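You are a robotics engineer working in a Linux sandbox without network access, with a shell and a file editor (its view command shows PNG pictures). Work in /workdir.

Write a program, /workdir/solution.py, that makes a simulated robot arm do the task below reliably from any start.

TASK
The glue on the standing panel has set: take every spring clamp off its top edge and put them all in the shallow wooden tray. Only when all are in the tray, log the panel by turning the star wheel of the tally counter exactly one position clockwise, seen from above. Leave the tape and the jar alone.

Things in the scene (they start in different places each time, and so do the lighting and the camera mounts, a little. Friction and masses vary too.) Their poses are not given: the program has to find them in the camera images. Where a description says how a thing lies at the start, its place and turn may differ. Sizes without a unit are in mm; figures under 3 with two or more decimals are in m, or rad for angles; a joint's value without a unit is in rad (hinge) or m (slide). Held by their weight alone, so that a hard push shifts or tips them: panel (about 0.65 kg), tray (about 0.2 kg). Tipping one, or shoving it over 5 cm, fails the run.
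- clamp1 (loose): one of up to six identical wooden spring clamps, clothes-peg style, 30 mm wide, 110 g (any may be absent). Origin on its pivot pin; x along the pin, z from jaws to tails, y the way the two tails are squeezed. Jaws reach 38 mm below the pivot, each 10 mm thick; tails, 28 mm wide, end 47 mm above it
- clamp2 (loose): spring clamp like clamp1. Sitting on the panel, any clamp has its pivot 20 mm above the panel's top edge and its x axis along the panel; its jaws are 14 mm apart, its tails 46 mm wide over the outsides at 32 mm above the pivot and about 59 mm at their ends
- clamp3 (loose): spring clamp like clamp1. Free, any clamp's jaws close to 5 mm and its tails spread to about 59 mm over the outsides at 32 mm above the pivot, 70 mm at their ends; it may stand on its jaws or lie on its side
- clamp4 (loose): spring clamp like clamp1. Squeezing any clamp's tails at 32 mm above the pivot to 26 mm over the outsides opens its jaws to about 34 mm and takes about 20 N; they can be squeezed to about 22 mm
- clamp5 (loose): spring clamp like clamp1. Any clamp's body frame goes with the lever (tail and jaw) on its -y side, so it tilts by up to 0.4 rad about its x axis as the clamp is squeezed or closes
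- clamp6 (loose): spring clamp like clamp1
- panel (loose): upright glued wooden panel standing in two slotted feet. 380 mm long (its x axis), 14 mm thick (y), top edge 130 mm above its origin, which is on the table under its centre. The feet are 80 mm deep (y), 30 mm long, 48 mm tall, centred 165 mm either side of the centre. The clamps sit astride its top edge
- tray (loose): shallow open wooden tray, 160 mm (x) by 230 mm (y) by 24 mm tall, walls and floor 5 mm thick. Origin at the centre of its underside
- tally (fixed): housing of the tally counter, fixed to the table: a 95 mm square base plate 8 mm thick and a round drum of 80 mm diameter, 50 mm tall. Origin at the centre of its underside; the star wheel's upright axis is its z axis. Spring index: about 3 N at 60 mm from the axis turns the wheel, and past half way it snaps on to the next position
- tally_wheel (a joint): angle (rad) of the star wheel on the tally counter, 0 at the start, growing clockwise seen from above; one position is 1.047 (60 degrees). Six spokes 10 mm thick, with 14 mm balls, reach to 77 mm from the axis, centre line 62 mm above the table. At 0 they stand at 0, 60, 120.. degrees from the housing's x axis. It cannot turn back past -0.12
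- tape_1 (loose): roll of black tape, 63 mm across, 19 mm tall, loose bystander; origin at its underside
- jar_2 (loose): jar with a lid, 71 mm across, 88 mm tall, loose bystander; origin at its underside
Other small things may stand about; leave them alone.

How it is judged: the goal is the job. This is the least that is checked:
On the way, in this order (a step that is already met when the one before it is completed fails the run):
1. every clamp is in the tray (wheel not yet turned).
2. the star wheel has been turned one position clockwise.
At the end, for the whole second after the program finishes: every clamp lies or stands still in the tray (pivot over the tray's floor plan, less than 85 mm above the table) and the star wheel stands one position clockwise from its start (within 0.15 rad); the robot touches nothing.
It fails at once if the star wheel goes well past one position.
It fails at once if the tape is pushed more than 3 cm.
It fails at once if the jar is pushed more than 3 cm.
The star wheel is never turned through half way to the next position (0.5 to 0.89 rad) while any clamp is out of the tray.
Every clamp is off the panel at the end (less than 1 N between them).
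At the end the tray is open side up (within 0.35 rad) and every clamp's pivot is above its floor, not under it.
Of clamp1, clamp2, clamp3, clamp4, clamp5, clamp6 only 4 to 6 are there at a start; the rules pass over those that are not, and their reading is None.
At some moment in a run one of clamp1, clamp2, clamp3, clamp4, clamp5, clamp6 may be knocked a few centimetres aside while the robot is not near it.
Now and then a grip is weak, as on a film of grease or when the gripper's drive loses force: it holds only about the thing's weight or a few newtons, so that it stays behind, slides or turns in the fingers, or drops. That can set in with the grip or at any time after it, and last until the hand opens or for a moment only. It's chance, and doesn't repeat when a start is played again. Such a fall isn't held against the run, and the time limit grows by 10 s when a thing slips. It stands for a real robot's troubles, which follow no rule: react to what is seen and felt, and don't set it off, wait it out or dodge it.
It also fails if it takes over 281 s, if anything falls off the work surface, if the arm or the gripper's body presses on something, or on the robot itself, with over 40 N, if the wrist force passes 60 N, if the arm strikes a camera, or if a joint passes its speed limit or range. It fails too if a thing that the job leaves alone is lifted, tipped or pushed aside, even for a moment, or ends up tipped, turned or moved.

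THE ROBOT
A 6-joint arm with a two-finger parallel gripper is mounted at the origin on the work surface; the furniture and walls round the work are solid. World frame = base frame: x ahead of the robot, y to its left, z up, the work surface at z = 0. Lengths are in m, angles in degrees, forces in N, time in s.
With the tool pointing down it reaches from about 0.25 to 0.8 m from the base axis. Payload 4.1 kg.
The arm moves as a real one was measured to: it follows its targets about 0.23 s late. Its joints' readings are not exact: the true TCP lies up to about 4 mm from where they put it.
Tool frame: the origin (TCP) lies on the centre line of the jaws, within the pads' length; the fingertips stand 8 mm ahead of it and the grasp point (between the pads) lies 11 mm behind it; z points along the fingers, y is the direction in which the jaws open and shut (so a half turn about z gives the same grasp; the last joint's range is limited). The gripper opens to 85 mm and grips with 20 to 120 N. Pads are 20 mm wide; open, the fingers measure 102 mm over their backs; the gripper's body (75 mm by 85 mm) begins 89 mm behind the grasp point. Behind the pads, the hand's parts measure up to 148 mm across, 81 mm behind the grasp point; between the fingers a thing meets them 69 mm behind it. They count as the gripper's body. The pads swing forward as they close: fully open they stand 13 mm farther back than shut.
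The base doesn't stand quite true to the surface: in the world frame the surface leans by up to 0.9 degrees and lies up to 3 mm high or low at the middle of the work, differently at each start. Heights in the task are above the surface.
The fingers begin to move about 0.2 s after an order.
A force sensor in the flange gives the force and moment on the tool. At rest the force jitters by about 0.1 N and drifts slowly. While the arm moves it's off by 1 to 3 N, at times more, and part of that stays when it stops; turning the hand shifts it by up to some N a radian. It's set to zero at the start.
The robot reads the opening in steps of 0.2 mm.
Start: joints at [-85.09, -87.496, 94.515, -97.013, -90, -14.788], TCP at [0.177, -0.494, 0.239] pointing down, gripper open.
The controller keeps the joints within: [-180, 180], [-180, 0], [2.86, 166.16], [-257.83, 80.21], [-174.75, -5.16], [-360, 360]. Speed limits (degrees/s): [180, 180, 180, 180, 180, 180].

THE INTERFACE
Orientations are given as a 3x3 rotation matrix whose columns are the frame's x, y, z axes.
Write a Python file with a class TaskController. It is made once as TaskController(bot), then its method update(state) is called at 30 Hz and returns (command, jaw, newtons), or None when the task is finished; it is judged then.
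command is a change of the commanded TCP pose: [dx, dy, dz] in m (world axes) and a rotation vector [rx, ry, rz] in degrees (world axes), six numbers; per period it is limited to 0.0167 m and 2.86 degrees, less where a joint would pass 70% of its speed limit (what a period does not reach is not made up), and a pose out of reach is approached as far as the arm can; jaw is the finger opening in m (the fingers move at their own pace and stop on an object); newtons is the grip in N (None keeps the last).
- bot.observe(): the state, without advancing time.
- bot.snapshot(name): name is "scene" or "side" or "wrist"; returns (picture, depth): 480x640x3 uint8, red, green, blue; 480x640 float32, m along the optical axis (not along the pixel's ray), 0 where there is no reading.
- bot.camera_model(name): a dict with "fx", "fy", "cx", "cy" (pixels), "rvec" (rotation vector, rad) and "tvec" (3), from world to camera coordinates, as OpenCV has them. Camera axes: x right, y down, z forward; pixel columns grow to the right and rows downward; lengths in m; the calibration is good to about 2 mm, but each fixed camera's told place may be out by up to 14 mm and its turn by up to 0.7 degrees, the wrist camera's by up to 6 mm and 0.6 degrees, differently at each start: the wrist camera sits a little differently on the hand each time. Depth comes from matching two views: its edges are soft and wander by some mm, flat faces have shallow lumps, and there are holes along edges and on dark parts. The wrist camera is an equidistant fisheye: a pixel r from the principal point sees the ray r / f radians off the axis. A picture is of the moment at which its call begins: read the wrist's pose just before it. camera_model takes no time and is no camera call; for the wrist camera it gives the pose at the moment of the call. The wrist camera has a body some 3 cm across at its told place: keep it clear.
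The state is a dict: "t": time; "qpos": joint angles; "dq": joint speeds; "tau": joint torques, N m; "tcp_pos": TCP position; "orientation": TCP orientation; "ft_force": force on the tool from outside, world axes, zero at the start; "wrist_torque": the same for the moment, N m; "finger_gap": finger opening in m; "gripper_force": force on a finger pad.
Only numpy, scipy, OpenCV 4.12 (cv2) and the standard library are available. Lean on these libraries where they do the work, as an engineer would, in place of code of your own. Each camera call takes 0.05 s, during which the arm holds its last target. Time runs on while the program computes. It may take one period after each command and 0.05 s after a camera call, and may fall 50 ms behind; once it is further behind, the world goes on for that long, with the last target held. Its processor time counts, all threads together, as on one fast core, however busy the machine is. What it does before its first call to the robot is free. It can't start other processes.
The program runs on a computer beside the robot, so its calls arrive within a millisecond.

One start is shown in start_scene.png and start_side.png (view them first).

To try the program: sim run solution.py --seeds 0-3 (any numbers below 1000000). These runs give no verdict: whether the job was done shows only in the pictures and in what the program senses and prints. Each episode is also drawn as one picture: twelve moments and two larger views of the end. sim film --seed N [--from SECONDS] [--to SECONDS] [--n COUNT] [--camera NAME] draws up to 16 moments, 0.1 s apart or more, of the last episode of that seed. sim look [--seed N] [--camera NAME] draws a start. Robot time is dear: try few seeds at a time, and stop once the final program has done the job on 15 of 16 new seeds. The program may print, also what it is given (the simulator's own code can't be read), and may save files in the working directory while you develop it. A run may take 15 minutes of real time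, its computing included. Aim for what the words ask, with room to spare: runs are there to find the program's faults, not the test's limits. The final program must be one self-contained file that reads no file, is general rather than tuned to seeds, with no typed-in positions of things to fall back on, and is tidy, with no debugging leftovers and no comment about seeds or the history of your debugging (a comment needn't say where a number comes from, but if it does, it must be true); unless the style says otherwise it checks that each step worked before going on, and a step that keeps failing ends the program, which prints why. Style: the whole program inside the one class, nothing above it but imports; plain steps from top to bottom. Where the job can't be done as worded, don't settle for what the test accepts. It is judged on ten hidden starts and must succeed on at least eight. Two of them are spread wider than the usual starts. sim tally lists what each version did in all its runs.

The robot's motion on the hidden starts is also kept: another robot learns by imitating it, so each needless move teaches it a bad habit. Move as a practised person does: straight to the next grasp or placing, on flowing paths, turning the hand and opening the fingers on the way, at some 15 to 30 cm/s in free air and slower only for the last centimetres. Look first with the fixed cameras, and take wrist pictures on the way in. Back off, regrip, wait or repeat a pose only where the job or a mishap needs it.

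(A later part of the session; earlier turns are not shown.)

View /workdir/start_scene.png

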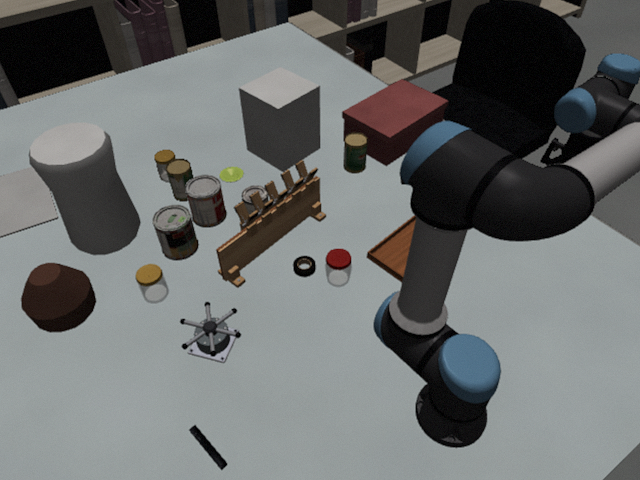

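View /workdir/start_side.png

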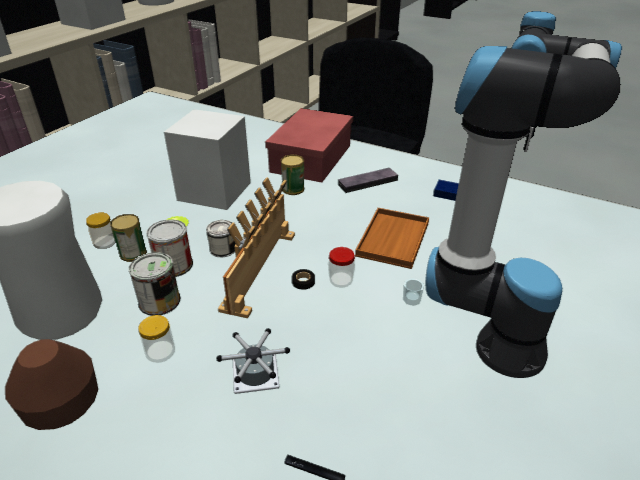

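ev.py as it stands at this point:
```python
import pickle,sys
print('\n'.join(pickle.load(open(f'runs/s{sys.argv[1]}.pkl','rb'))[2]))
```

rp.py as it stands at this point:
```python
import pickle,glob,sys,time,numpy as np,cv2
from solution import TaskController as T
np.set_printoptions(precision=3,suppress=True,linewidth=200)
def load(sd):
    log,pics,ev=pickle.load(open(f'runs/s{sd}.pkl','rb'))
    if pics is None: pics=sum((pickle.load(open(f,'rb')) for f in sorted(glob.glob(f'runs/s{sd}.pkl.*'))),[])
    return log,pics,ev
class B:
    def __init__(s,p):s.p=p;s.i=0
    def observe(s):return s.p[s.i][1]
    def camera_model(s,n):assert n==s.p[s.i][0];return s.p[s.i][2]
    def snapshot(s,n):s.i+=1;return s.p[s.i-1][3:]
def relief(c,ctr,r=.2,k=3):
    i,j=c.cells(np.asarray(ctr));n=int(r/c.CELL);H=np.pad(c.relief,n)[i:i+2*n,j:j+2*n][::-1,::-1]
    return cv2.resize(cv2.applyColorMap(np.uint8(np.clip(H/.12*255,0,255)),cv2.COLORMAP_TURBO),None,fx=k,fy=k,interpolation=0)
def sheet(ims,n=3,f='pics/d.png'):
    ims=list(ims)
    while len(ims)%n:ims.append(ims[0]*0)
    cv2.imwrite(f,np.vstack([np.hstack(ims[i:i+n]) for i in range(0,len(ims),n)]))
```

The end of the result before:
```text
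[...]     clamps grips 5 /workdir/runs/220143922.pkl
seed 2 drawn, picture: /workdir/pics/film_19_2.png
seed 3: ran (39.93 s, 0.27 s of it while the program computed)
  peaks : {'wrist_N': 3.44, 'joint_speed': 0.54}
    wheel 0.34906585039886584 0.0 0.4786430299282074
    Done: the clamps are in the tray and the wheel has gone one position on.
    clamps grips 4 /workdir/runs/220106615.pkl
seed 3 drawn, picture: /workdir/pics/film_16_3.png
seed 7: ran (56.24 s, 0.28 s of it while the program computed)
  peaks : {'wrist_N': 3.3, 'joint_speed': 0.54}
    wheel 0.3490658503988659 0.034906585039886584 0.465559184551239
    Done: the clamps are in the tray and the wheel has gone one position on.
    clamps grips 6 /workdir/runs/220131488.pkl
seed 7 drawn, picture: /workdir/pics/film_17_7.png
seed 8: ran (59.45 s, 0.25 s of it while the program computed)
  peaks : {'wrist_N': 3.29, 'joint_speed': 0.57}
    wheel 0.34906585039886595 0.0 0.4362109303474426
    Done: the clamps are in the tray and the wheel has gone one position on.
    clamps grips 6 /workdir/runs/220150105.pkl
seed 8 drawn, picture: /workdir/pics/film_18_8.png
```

```bash
cd /workdir; cat > ends.py <<'E'
import sys,glob,cv2,numpy as np,os
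ims=[]
for sd in sys.argv[1:]:
    f=max(glob.glob(f'pics/film_*_{sd}.png'),key=os.path.getmtime);im=cv2.imread(f)[675:].copy();cv2.putText(im,sd,(500,40),0,1.2,(0,0,255),2);ims.append(cv2.resize(im,None,fx=.8,fy=.8,interpolation=cv2.INTER_AREA))
if len(ims)%2:ims.append(ims[0]*0)
cv2.imwrite('pics/e.png',np.vstack([np.hstack(ims[i:i+2]) for i in range(0,len(ims),2)]))
E
python3 ends.py 2 3 7 8; for s in 2 3 7 8; do echo == $s; python3 ev.py $s | sed 's/tray\[.*seen/seen/' | cut -c1-230 | grep -v '^   place' | grep 'dbg\[\|gap' | sed 's/.*dbg//' | tr '\n' ' '; done; python3 ev.py 7 | cut -c1-270
cat > sp.py <<'E'
from rp import *
ims=[]
for sd in sys.argv[1:]:
    log,_,_=pickle.load(open(f'runs/s{sd}.pkl','rb'))
    t=np.array([l[0]['t'] for l in log]);p=np.array([l[0]['tcp_pos'] for l in log]);g=np.array([l[0]['finger_gap'] for l in log]);F=np.array([l[0]['ft_force'] for l in log])
    v=np.linalg.norm(np.gradient(p,t,axis=0),axis=1)
    im=np.full((320,1900,3),255,np.uint8);k=1900/max(t[-1],40)
    for y in (100,200,300):im[310-y]=200
    for a,c in((v*1000,(0,0,255)),(p[:,2]*1000,(255,0,0)),(g*1000,(0,150,0)),(F[:,2]*5+50,(0,0,0))):cv2.polylines(im,[np.int32(np.c_[t*k,310-a])],False,c,1,cv2.LINE_AA)
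    ims.append(im);print(sd,'vmax',v.max(),'cpu max',np.sort([l[3] for l in log])[-4:],'drift',log[-1][1][:3]-p[-1])
sheet(ims,1)
E
python3 sp.py 2 3 7 8
```

View /workdir/pics/e.png

View /workdir/pics/d.png

```text
== 2
   gap 0.0195 [-0.001 -0.002]    gap 0.0195 [-0.002 -0.002]    gap 0.0195 [-0.003 -0.001]    gap 0.0193 [-0.002 -0.001]    gap 0.0195 [-0.002 -0.001] == 3
   gap 0.0193 [-0.002 -0.002]    gap 0.0193 [-0.001 -0.002]    gap 0.0193 [-0.001 -0.002]    gap 0.0193 [-0.    -0.002] == 7
   gap 0.0195 [-0.002 -0.002]    gap 0.0193 [-0.003 -0.001]    gap 0.0193 [-0.004 -0.001]    gap 0.0195 [-0.002 -0.002]    gap 0.0193 [-0.002 -0.   ]    gap 0.0193 [-0.002 -0.002] == 8
   gap 0.0193 [-0.003 -0.002]    gap 0.0193 [-0.001 -0.001]    gap 0.0193 [-0.001 -0.002]    gap 0.0193 [-0.    -0.002]    gap 0.0193 [-0.    -0.002]    gap 0.0193 [-0.001 -0.001] 4.2 #3 tcp[0.645 0.133 0.246] tray[0.508 0.166] -2.968 panel[0.67  0.065] 1.590 seen[[0.6737, -0.0204, 0.2011], [0.6722, 0.0301, 0.201], [0.6716, 0.0874, 0.201], [0.6688, 0.1428, 0.2011], [0.6681, 0.1972, 0.2008]] n=6 strays[] dbgNone
4.7 #4 tcp[0.665 0.143 0.231] tray[0.508 0.165] -2.963 panel[0.67  0.065] 1.591 seen[[0.6737, -0.0199, 0.2009], [0.6726, 0.0299, 0.2013], [0.6722, 0.0878, 0.2013], [0.6694, 0.1423, 0.201], [0.6678, 0.1948, 0.201]] n=6 strays[] dbgNone
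   gap 0.0195
   place [0.046 0.048] h0.080 hang0.072 yaw -2.96
7.5 #5 tcp[0.547 0.122 0.283] tray[0.509 0.167] -2.969 panel[0.667 0.065] 1.587 seen[[0.6743, -0.0765, 0.1998], [0.6731, -0.0187, 0.1999], [0.6731, 0.0318, 0.1998]] n=5 strays[] dbg[-0.002 -0.002]
   place [0.046 0.048] h0.080 hang0.072 yaw -2.97
10.8 #6 tcp[0.494 0.12  0.233] tray[0.51  0.167] -2.968 panel[0.658 0.062] 1.633 seen[] n=4 strays[] dbgNone
11.8 #7 tcp[0.641 0.183 0.255] tray[0.51  0.165] -2.971 panel[0.671 0.062] 1.593 seen[[0.6731, 0.0315, 0.2011], [0.6712, 0.0891, 0.201], [0.6696, 0.196, 0.2012]] n=4 strays[] dbgNone
12.2 #8 tcp[0.668 0.195 0.238] tray[0.51  0.165] -2.971 panel[0.672 0.062] 1.592 seen[[0.6737, 0.0313, 0.2011], [0.6729, 0.0885, 0.2013], [0.6694, 0.1966, 0.201]] n=4 strays[] dbgNone
   gap 0.0193
   place [0.    0.048] h0.080 hang0.072 yaw -2.97
15.1 #9 tcp[0.576 0.148 0.283] tray[0.51  0.166] -2.965 panel[0.668 0.062] 1.565 seen[[0.678, -0.0772, 0.1999], [0.6746, -0.0189, 0.2005], [0.6738, 0.0321, 0.2002], [0.6729, 0.0891, 0.2002]] n=4 strays[] dbg[-0.003 -0.001]
   place [-0.     0.048] h0.080 hang0.072 yaw -2.96
18.4 #10 tcp[0.537 0.116 0.233] tray[0.51  0.166] -2.969 panel[0.667 0.062] 1.590 seen[[0.6719, -0.0767, 0.1995]] n=4 strays[] dbgNone
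19.3 #11 tcp[0.651 0.093 0.255] tray[0.508 0.165] -2.969 panel[0.67  0.062] 1.590 seen[[0.6736, -0.0777, 0.2011], [0.673, -0.0208, 0.2008], [0.6728, 0.0295, 0.2011], [0.6703, 0.0867, 0.2008]] n=4 strays[] dbgNone
19.8 #12 tcp[0.67  0.087 0.238] tray[0.507 0.165] -2.967 panel[0.67  0.062] 1.587 seen[[0.6758, -0.0781, 0.2009], [0.6722, -0.0217, 0.2013], [0.6703, 0.0283, 0.2009], [0.6705, 0.0867, 0.2011]] n=4 strays[] dbgNone
   gap 0.0193
   place [-0.046  0.048] h0.080 hang0.072 yaw -2.97
22.6 #13 tcp[0.603 0.111 0.281] tray[0.51  0.166] -2.964 panel[0.669 0.062] 1.562 seen[[0.6742, -0.0775, 0.2001], [0.6734, -0.021, 0.2007], [0.6739, 0.0319, 0.2006]] n=3 strays[] dbg[-0.004 -0.001]
   place [-0.046  0.048] h0.080 hang0.072 yaw -2.96
25.9 #14 tcp[0.577 0.116 0.234] tray[0.51  0.165] -2.965 panel[0.669 0.062] 1.577 seen[[0.6743, -0.0776, 0.1994], [0.6706, -0.0201, 0.2]] n=3 strays[] dbgNone
26.8 #15 tcp[0.658 0.046 0.256] tray[0.507 0.165] -2.970 panel[0.669 0.062] 1.591 seen[[0.6725, -0.0793, 0.2012], [0.6723, -0.0218, 0.2012], [0.6717, 0.0281, 0.2012]] n=3 strays[] dbgNone
27.3 #16 tcp[0.672 0.029 0.238] tray[0.506 0.164] -2.968 panel[0.669 0.062] 1.588 seen[[0.673, -0.0803, 0.2011], [0.6714, -0.0227, 0.2009], [0.6695, 0.0276, 0.2012]] n=3 strays[] dbgNone
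   gap 0.0195
   place [-0.046 -0.048] h0.080 hang0.072 yaw -2.97
30.1 #17 tcp[0.592 0.147 0.28 ] tray[0.51  0.166] -2.969 panel[0.67  0.062] 1.578 seen[[0.6772, -0.0777, 0.1996], [0.6736, -0.0183, 0.2002]] n=2 strays[] dbg[-0.002 -0.002]
   place [-0.046 -0.048] h0.080 hang0.072 yaw -2.97
33.4 #18 tcp[0.562 0.196 0.235] tray[0.512 0.166] -2.968 panel[0.67  0.062] 1.581 seen[[0.6741, -0.0197, 0.1999]] n=2 strays[] dbgNone
34.4 #19 tcp[0.657 0.014 0.257] tray[0.506 0.165] -2.964 panel[0.668 0.062] 1.587 seen[[0.6725, -0.0803, 0.201], [0.6713, -0.0212, 0.2011]] n=2 strays[] dbgNone
34.9 #20 tcp[ 0.672 -0.02   0.239] tray[0.505 0.165] -2.955 panel[0.668 0.062] 1.594 seen[[0.6713, -0.0807, 0.2011], [0.6707, -0.0234, 0.2012]] n=2 strays[] dbgNone
   gap 0.0193
   place [ 0.048 -0.066] h0.080 hang0.072 yaw -2.96
37.8 #21 tcp[0.522 0.139 0.28 ] tray[0.511 0.167] -2.964 panel[0.67  0.062] 1.588 seen[[0.6758, -0.0793, 0.1991]] n=1 strays[] dbg[-0.002 -0.   ]
   place [ 0.046 -0.048] h0.080 hang0.072 yaw -2.96
41.1 #22 tcp[0.476 0.183 0.234] tray[0.512 0.167] -2.967 panel[0.67  0.062] 1.588 seen[] n=1 strays[] dbgNone
42.3 #23 tcp[ 0.654 -0.049  0.257] tray[0.504 0.165] -2.962 panel[0.667 0.062] 1.589 seen[[0.6712, -0.0808, 0.201]] n=1 strays[] dbgNone
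42.8 #24 tcp[ 0.672 -0.08   0.238] tray[0.504 0.165] -2.970 panel[0.667 0.062] 1.589 seen[[0.6703, -0.0824, 0.2011]] n=1 strays[] dbgNone
   gap 0.0193
   place [ 0.    -0.072] h0.108 hang0.072 yaw -2.97
45.9 #25 tcp[0.544 0.146 0.279] tray[0.511 0.167] -2.967 panel[0.67  0.062] 1.599 seen[] n=0 strays[] dbg[-0.002 -0.002]
   place [ 0.    -0.084] h0.098 hang0.072 yaw -2.97
49.1 #26 tcp[0.494 0.226 0.233] tray[0.512 0.167] -2.965 panel[0.67  0.062] 1.599 seen[] n=0 strays[] dbgNone
2 vmax 0.3112037357893938 cpu max [0.039 0.039 0.053 0.351] drift [-0.     0.     0.005]
3 vmax 0.3112303906238655 cpu max [0.039 0.043 0.051 0.351] drift [-0.     0.     0.005]
7 vmax 0.3111561860370498 cpu max [0.039 0.046 0.054 0.351] drift [-0.     0.     0.005]
8 vmax 0.30984500120847713 cpu max [0.039 0.041 0.048 0.336] drift [-0.    -0.     0.005]
```

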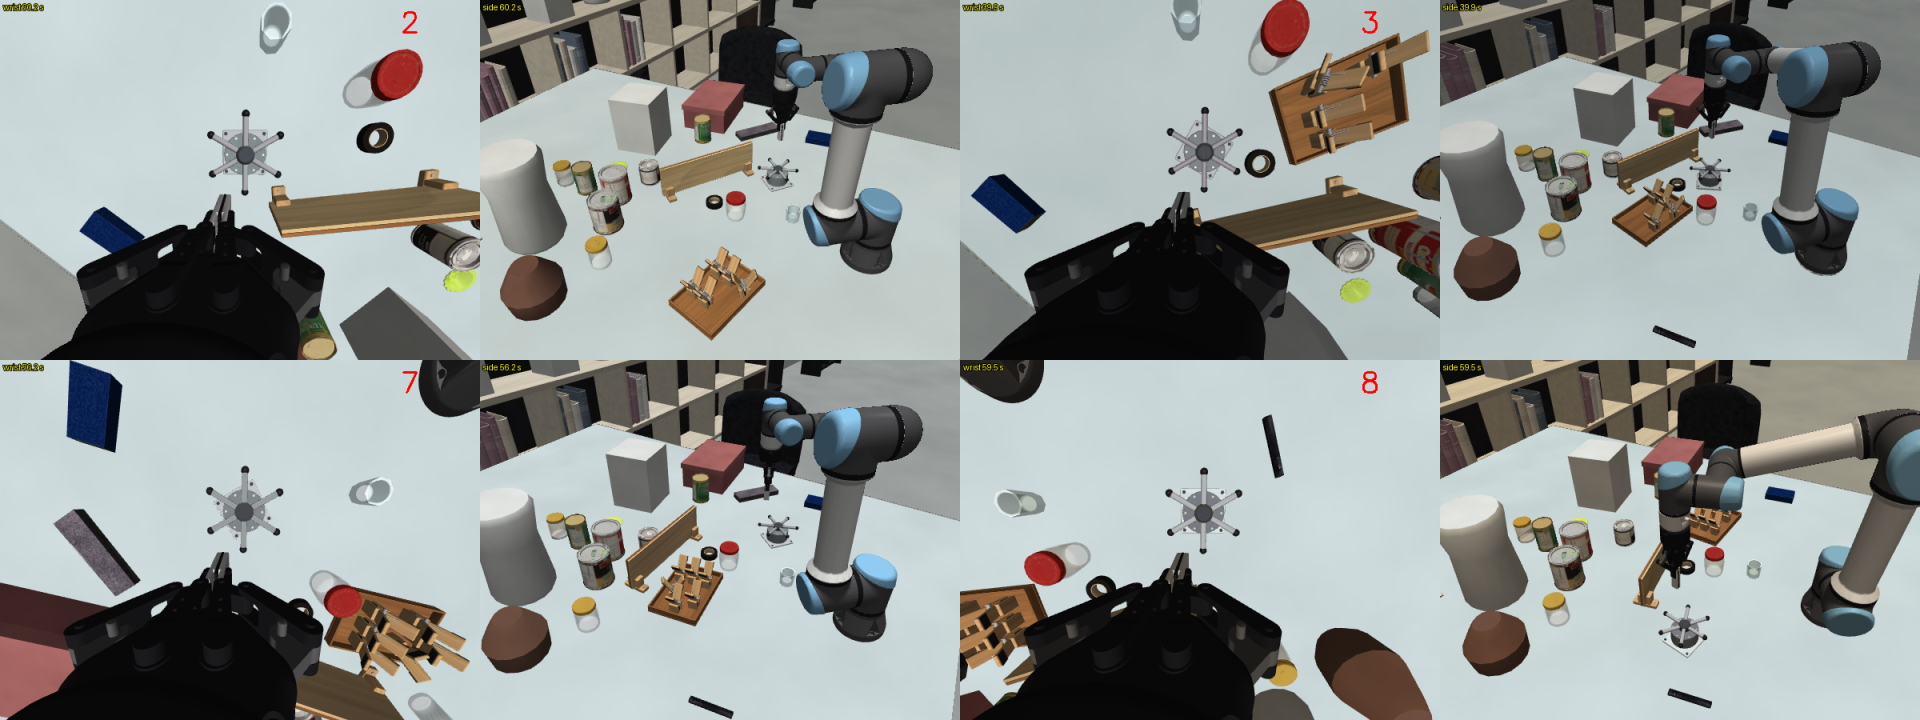

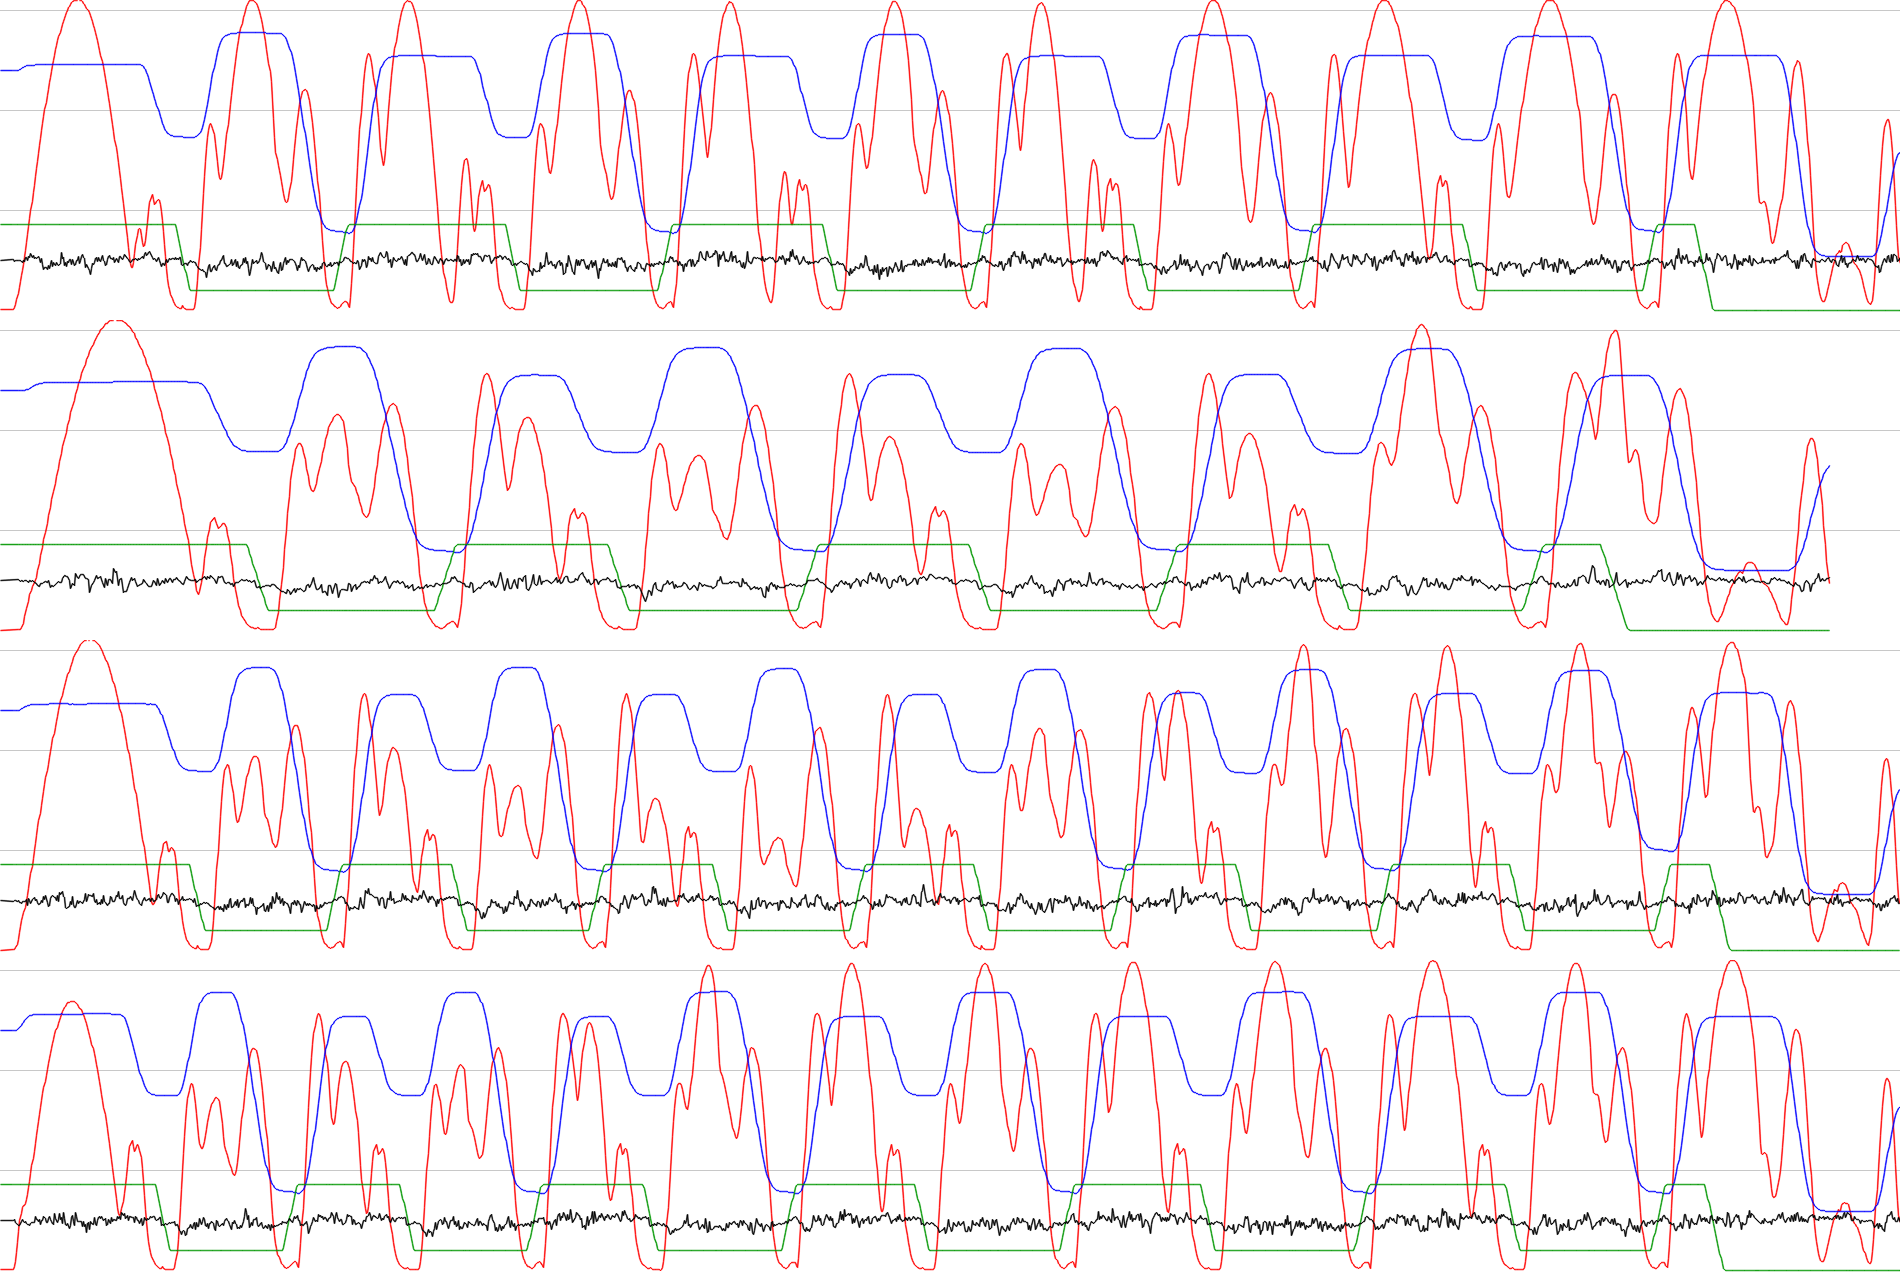

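```bash
cd /workdir; python3 ev.py 2 | cut -c1-250;  for s in 3 8; do python3 ev.py $s | grep place; done
```

```text
3.9 #3 tcp[0.656 0.027 0.245] tray[0.329 0.338] 2.923 panel[ 0.612 -0.095] 0.991 seen[[0.5982, -0.1201, 0.2005], [0.6303, -0.072, 0.2005], [0.6566, -0.0305, 0.2005], [0.6899, 0.0197, 0.2005]] n=9 strays[] dbgNone
4.6 #4 tcp[0.689 0.021 0.229] tray[0.328 0.337] 2.921 panel[ 0.612 -0.094] 0.972 seen[[0.5981, -0.1196, 0.2007], [0.6313, -0.0713, 0.2003], [0.6566, -0.0314, 0.2004], [0.6899, 0.0192, 0.2004]] n=9 strays[] dbgNone
   gap 0.0195
   place [0.046 0.048] h0.080 hang0.072 yaw -3.36
8.4 #5 tcp[0.344 0.254 0.277] tray[0.332 0.34 ] 2.919 panel[ 0.612 -0.094] 0.972 seen[] n=8 strays[] dbg[-0.001 -0.002]
   place [0.046 0.048] h0.080 hang0.072 yaw -3.36
11.7 #6 tcp[0.296 0.292 0.232] tray[0.332 0.341] 2.922 panel[ 0.612 -0.094] 0.972 seen[] n=8 strays[] dbgNone
13.5 #7 tcp[0.646 0.059 0.254] tray[0.329 0.338] 2.927 panel[ 0.613 -0.095] 0.994 seen[[0.5977, -0.1195, 0.2005], [0.6326, -0.0725, 0.2004], [0.6571, -0.0305, 0.2001]] n=7 strays[] dbgNone
13.8 #8 tcp[0.668 0.044 0.254] tray[0.329 0.338] 2.924 panel[ 0.612 -0.095] 0.984 seen[[0.5993, -0.1204, 0.2001], [0.6313, -0.0721, 0.2004], [0.6581, -0.031, 0.2005]] n=7 strays[] dbgNone
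14.9 #9 tcp[ 0.659 -0.029  0.235] tray[0.327 0.338] 2.933 panel[ 0.613 -0.095] 0.988 seen[[0.5972, -0.121, 0.2006], [0.6296, -0.0729, 0.2004], [0.6566, -0.0325, 0.2003]] n=7 strays[] dbgNone
   gap 0.0195
   place [-0.     0.048] h0.080 hang0.072 yaw -3.35
18.4 #10 tcp[0.383 0.23  0.276] tray[0.331 0.34 ] 2.922 panel[ 0.606 -0.091] 1.018 seen[] n=5 strays[] dbg[-0.002 -0.002]
   place [-0.     0.048] h0.080 hang0.072 yaw -3.36
21.8 #11 tcp[0.34  0.277 0.232] tray[0.332 0.34 ] 2.918 panel[ 0.606 -0.091] 1.018 seen[] n=5 strays[] dbgNone
23.3 #12 tcp[0.616 0.013 0.254] tray[0.328 0.338] 2.932 panel[ 0.612 -0.095] 0.987 seen[[0.5983, -0.1209, 0.2005], [0.6287, -0.0715, 0.2003]] n=5 strays[] dbgNone
23.7 #13 tcp[ 0.635 -0.006  0.254] tray[0.329 0.338] 2.922 panel[ 0.612 -0.095] 0.988 seen[[0.5984, -0.1216, 0.2004], [0.6295, -0.0726, 0.2003]] n=5 strays[] dbgNone
24.7 #14 tcp[ 0.63  -0.07   0.235] tray[0.328 0.338] 2.914 panel[ 0.612 -0.095] 0.989 seen[[0.5365, -0.2116, 0.2004], [0.596, -0.1218, 0.2003], [0.6284, -0.073, 0.2002]] n=6 strays[] dbgNone
   gap 0.0195
   place [-0.046  0.048] h0.080 hang0.072 yaw -3.37
28.1 #15 tcp[0.42  0.206 0.276] tray[0.331 0.34 ] 2.921 panel[ 0.608 -0.092] 1.012 seen[[0.5993, -0.1236, 0.1986]] n=3 strays[] dbg[-0.003 -0.001]
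   place [-0.046  0.048] h0.080 hang0.072 yaw -3.36
31.4 #16 tcp[0.382 0.263 0.232] tray[0.332 0.34 ] 2.921 panel[ 0.608 -0.092] 1.012 seen[] n=3 strays[] dbgNone
32.9 #17 tcp[ 0.592 -0.022  0.254] tray[0.327 0.339] 2.927 panel[ 0.611 -0.094] 0.989 seen[[0.536, -0.2124, 0.2004], [0.5978, -0.1213, 0.2002]] n=2 strays[] dbgNone
33.3 #18 tcp[ 0.609 -0.046  0.254] tray[0.327 0.338] 2.924 panel[ 0.612 -0.095] 0.986 seen[[0.5368, -0.2116, 0.2001], [0.5971, -0.1211, 0.2005]] n=2 strays[] dbgNone
34.3 #19 tcp[ 0.598 -0.119  0.235] tray[0.327 0.338] 2.930 panel[ 0.612 -0.095] 0.991 seen[[0.5363, -0.2128, 0.2003], [0.5953, -0.1221, 0.2004]] n=2 strays[] dbgNone
   gap 0.0193
   place [-0.048 -0.054] h0.080 hang0.072 yaw -3.35
38.3 #20 tcp[0.415 0.312 0.275] tray[0.333 0.34 ] 2.920 panel[ 0.612 -0.095] 0.991 seen[] n=1 strays[] dbg[-0.002 -0.001]
   place [-0.046 -0.048] h0.080 hang0.072 yaw -3.36
41.6 #21 tcp[0.393 0.36  0.233] tray[0.333 0.341] 2.926 panel[ 0.612 -0.095] 0.991 seen[] n=1 strays[] dbgNone
44.0 #22 tcp[ 0.531 -0.189  0.255] tray[0.325 0.339] 2.921 panel[ 0.611 -0.094] 0.986 seen[[0.5339, -0.2138, 0.2005]] n=1 strays[] dbgNone
44.5 #23 tcp[ 0.535 -0.213  0.235] tray[0.326 0.339] 2.938 panel[ 0.611 -0.095] 0.987 seen[[0.5337, -0.2141, 0.2002]] n=1 strays[] dbgNone
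   gap 0.0195
   place [-0.006 -0.054] h0.080 hang0.072 yaw -3.35
48.9 #24 tcp[0.364 0.326 0.274] tray[0.334 0.341] 2.930 panel[ 0.611 -0.095] 0.987 seen[] n=0 strays[] dbg[-0.002 -0.001]
   place [ 0.    -0.048] h0.080 hang0.072 yaw -3.35
52.2 #25 tcp[0.348 0.371 0.227] tray[0.334 0.341] 2.923 panel[ 0.611 -0.095] 0.987 seen[] n=0 strays[] dbgNone
   place [0.046 0.048] h0.080 hang0.072 yaw -3.30
   place [0.046 0.048] h0.080 hang0.072 yaw -3.31
   place [0.    0.048] h0.080 hang0.072 yaw -3.31
   place [-0.     0.048] h0.080 hang0.072 yaw -3.31
   place [-0.046  0.048] h0.080 hang0.072 yaw -3.31
   place [-0.046  0.048] h0.080 hang0.072 yaw -3.31
   place [ 0.046 -0.048] h0.080 hang0.072 yaw -3.30
   place [ 0.046 -0.048] h0.080 hang0.072 yaw -3.30
   place [ 0.046 -0.048] h0.080 hang0.072 yaw 3.08
   place [ 0.046 -0.048] h0.080 hang0.072 yaw 3.08
   place [ 0.    -0.048] h0.080 hang0.072 yaw 3.09
   place [ 0.    -0.048] h0.080 hang0.072 yaw 3.08
   place [-0.     0.048] h0.080 hang0.072 yaw 3.09
   place [-0.046  0.048] h0.080 hang0.072 yaw 3.08
   place [0.046 0.048] h0.080 hang0.072 yaw 3.08
   place [0.046 0.048] h0.080 hang0.072 yaw 3.09
   place [-0.012  0.048] h0.080 hang0.072 yaw 3.08
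   place [0.    0.048] h0.080 hang0.072 yaw 3.08
   place [-0.048 -0.054] h0.090 hang0.072 yaw 3.08
   place [-0.046 -0.048] h0.080 hang0.072 yaw 3.08
```

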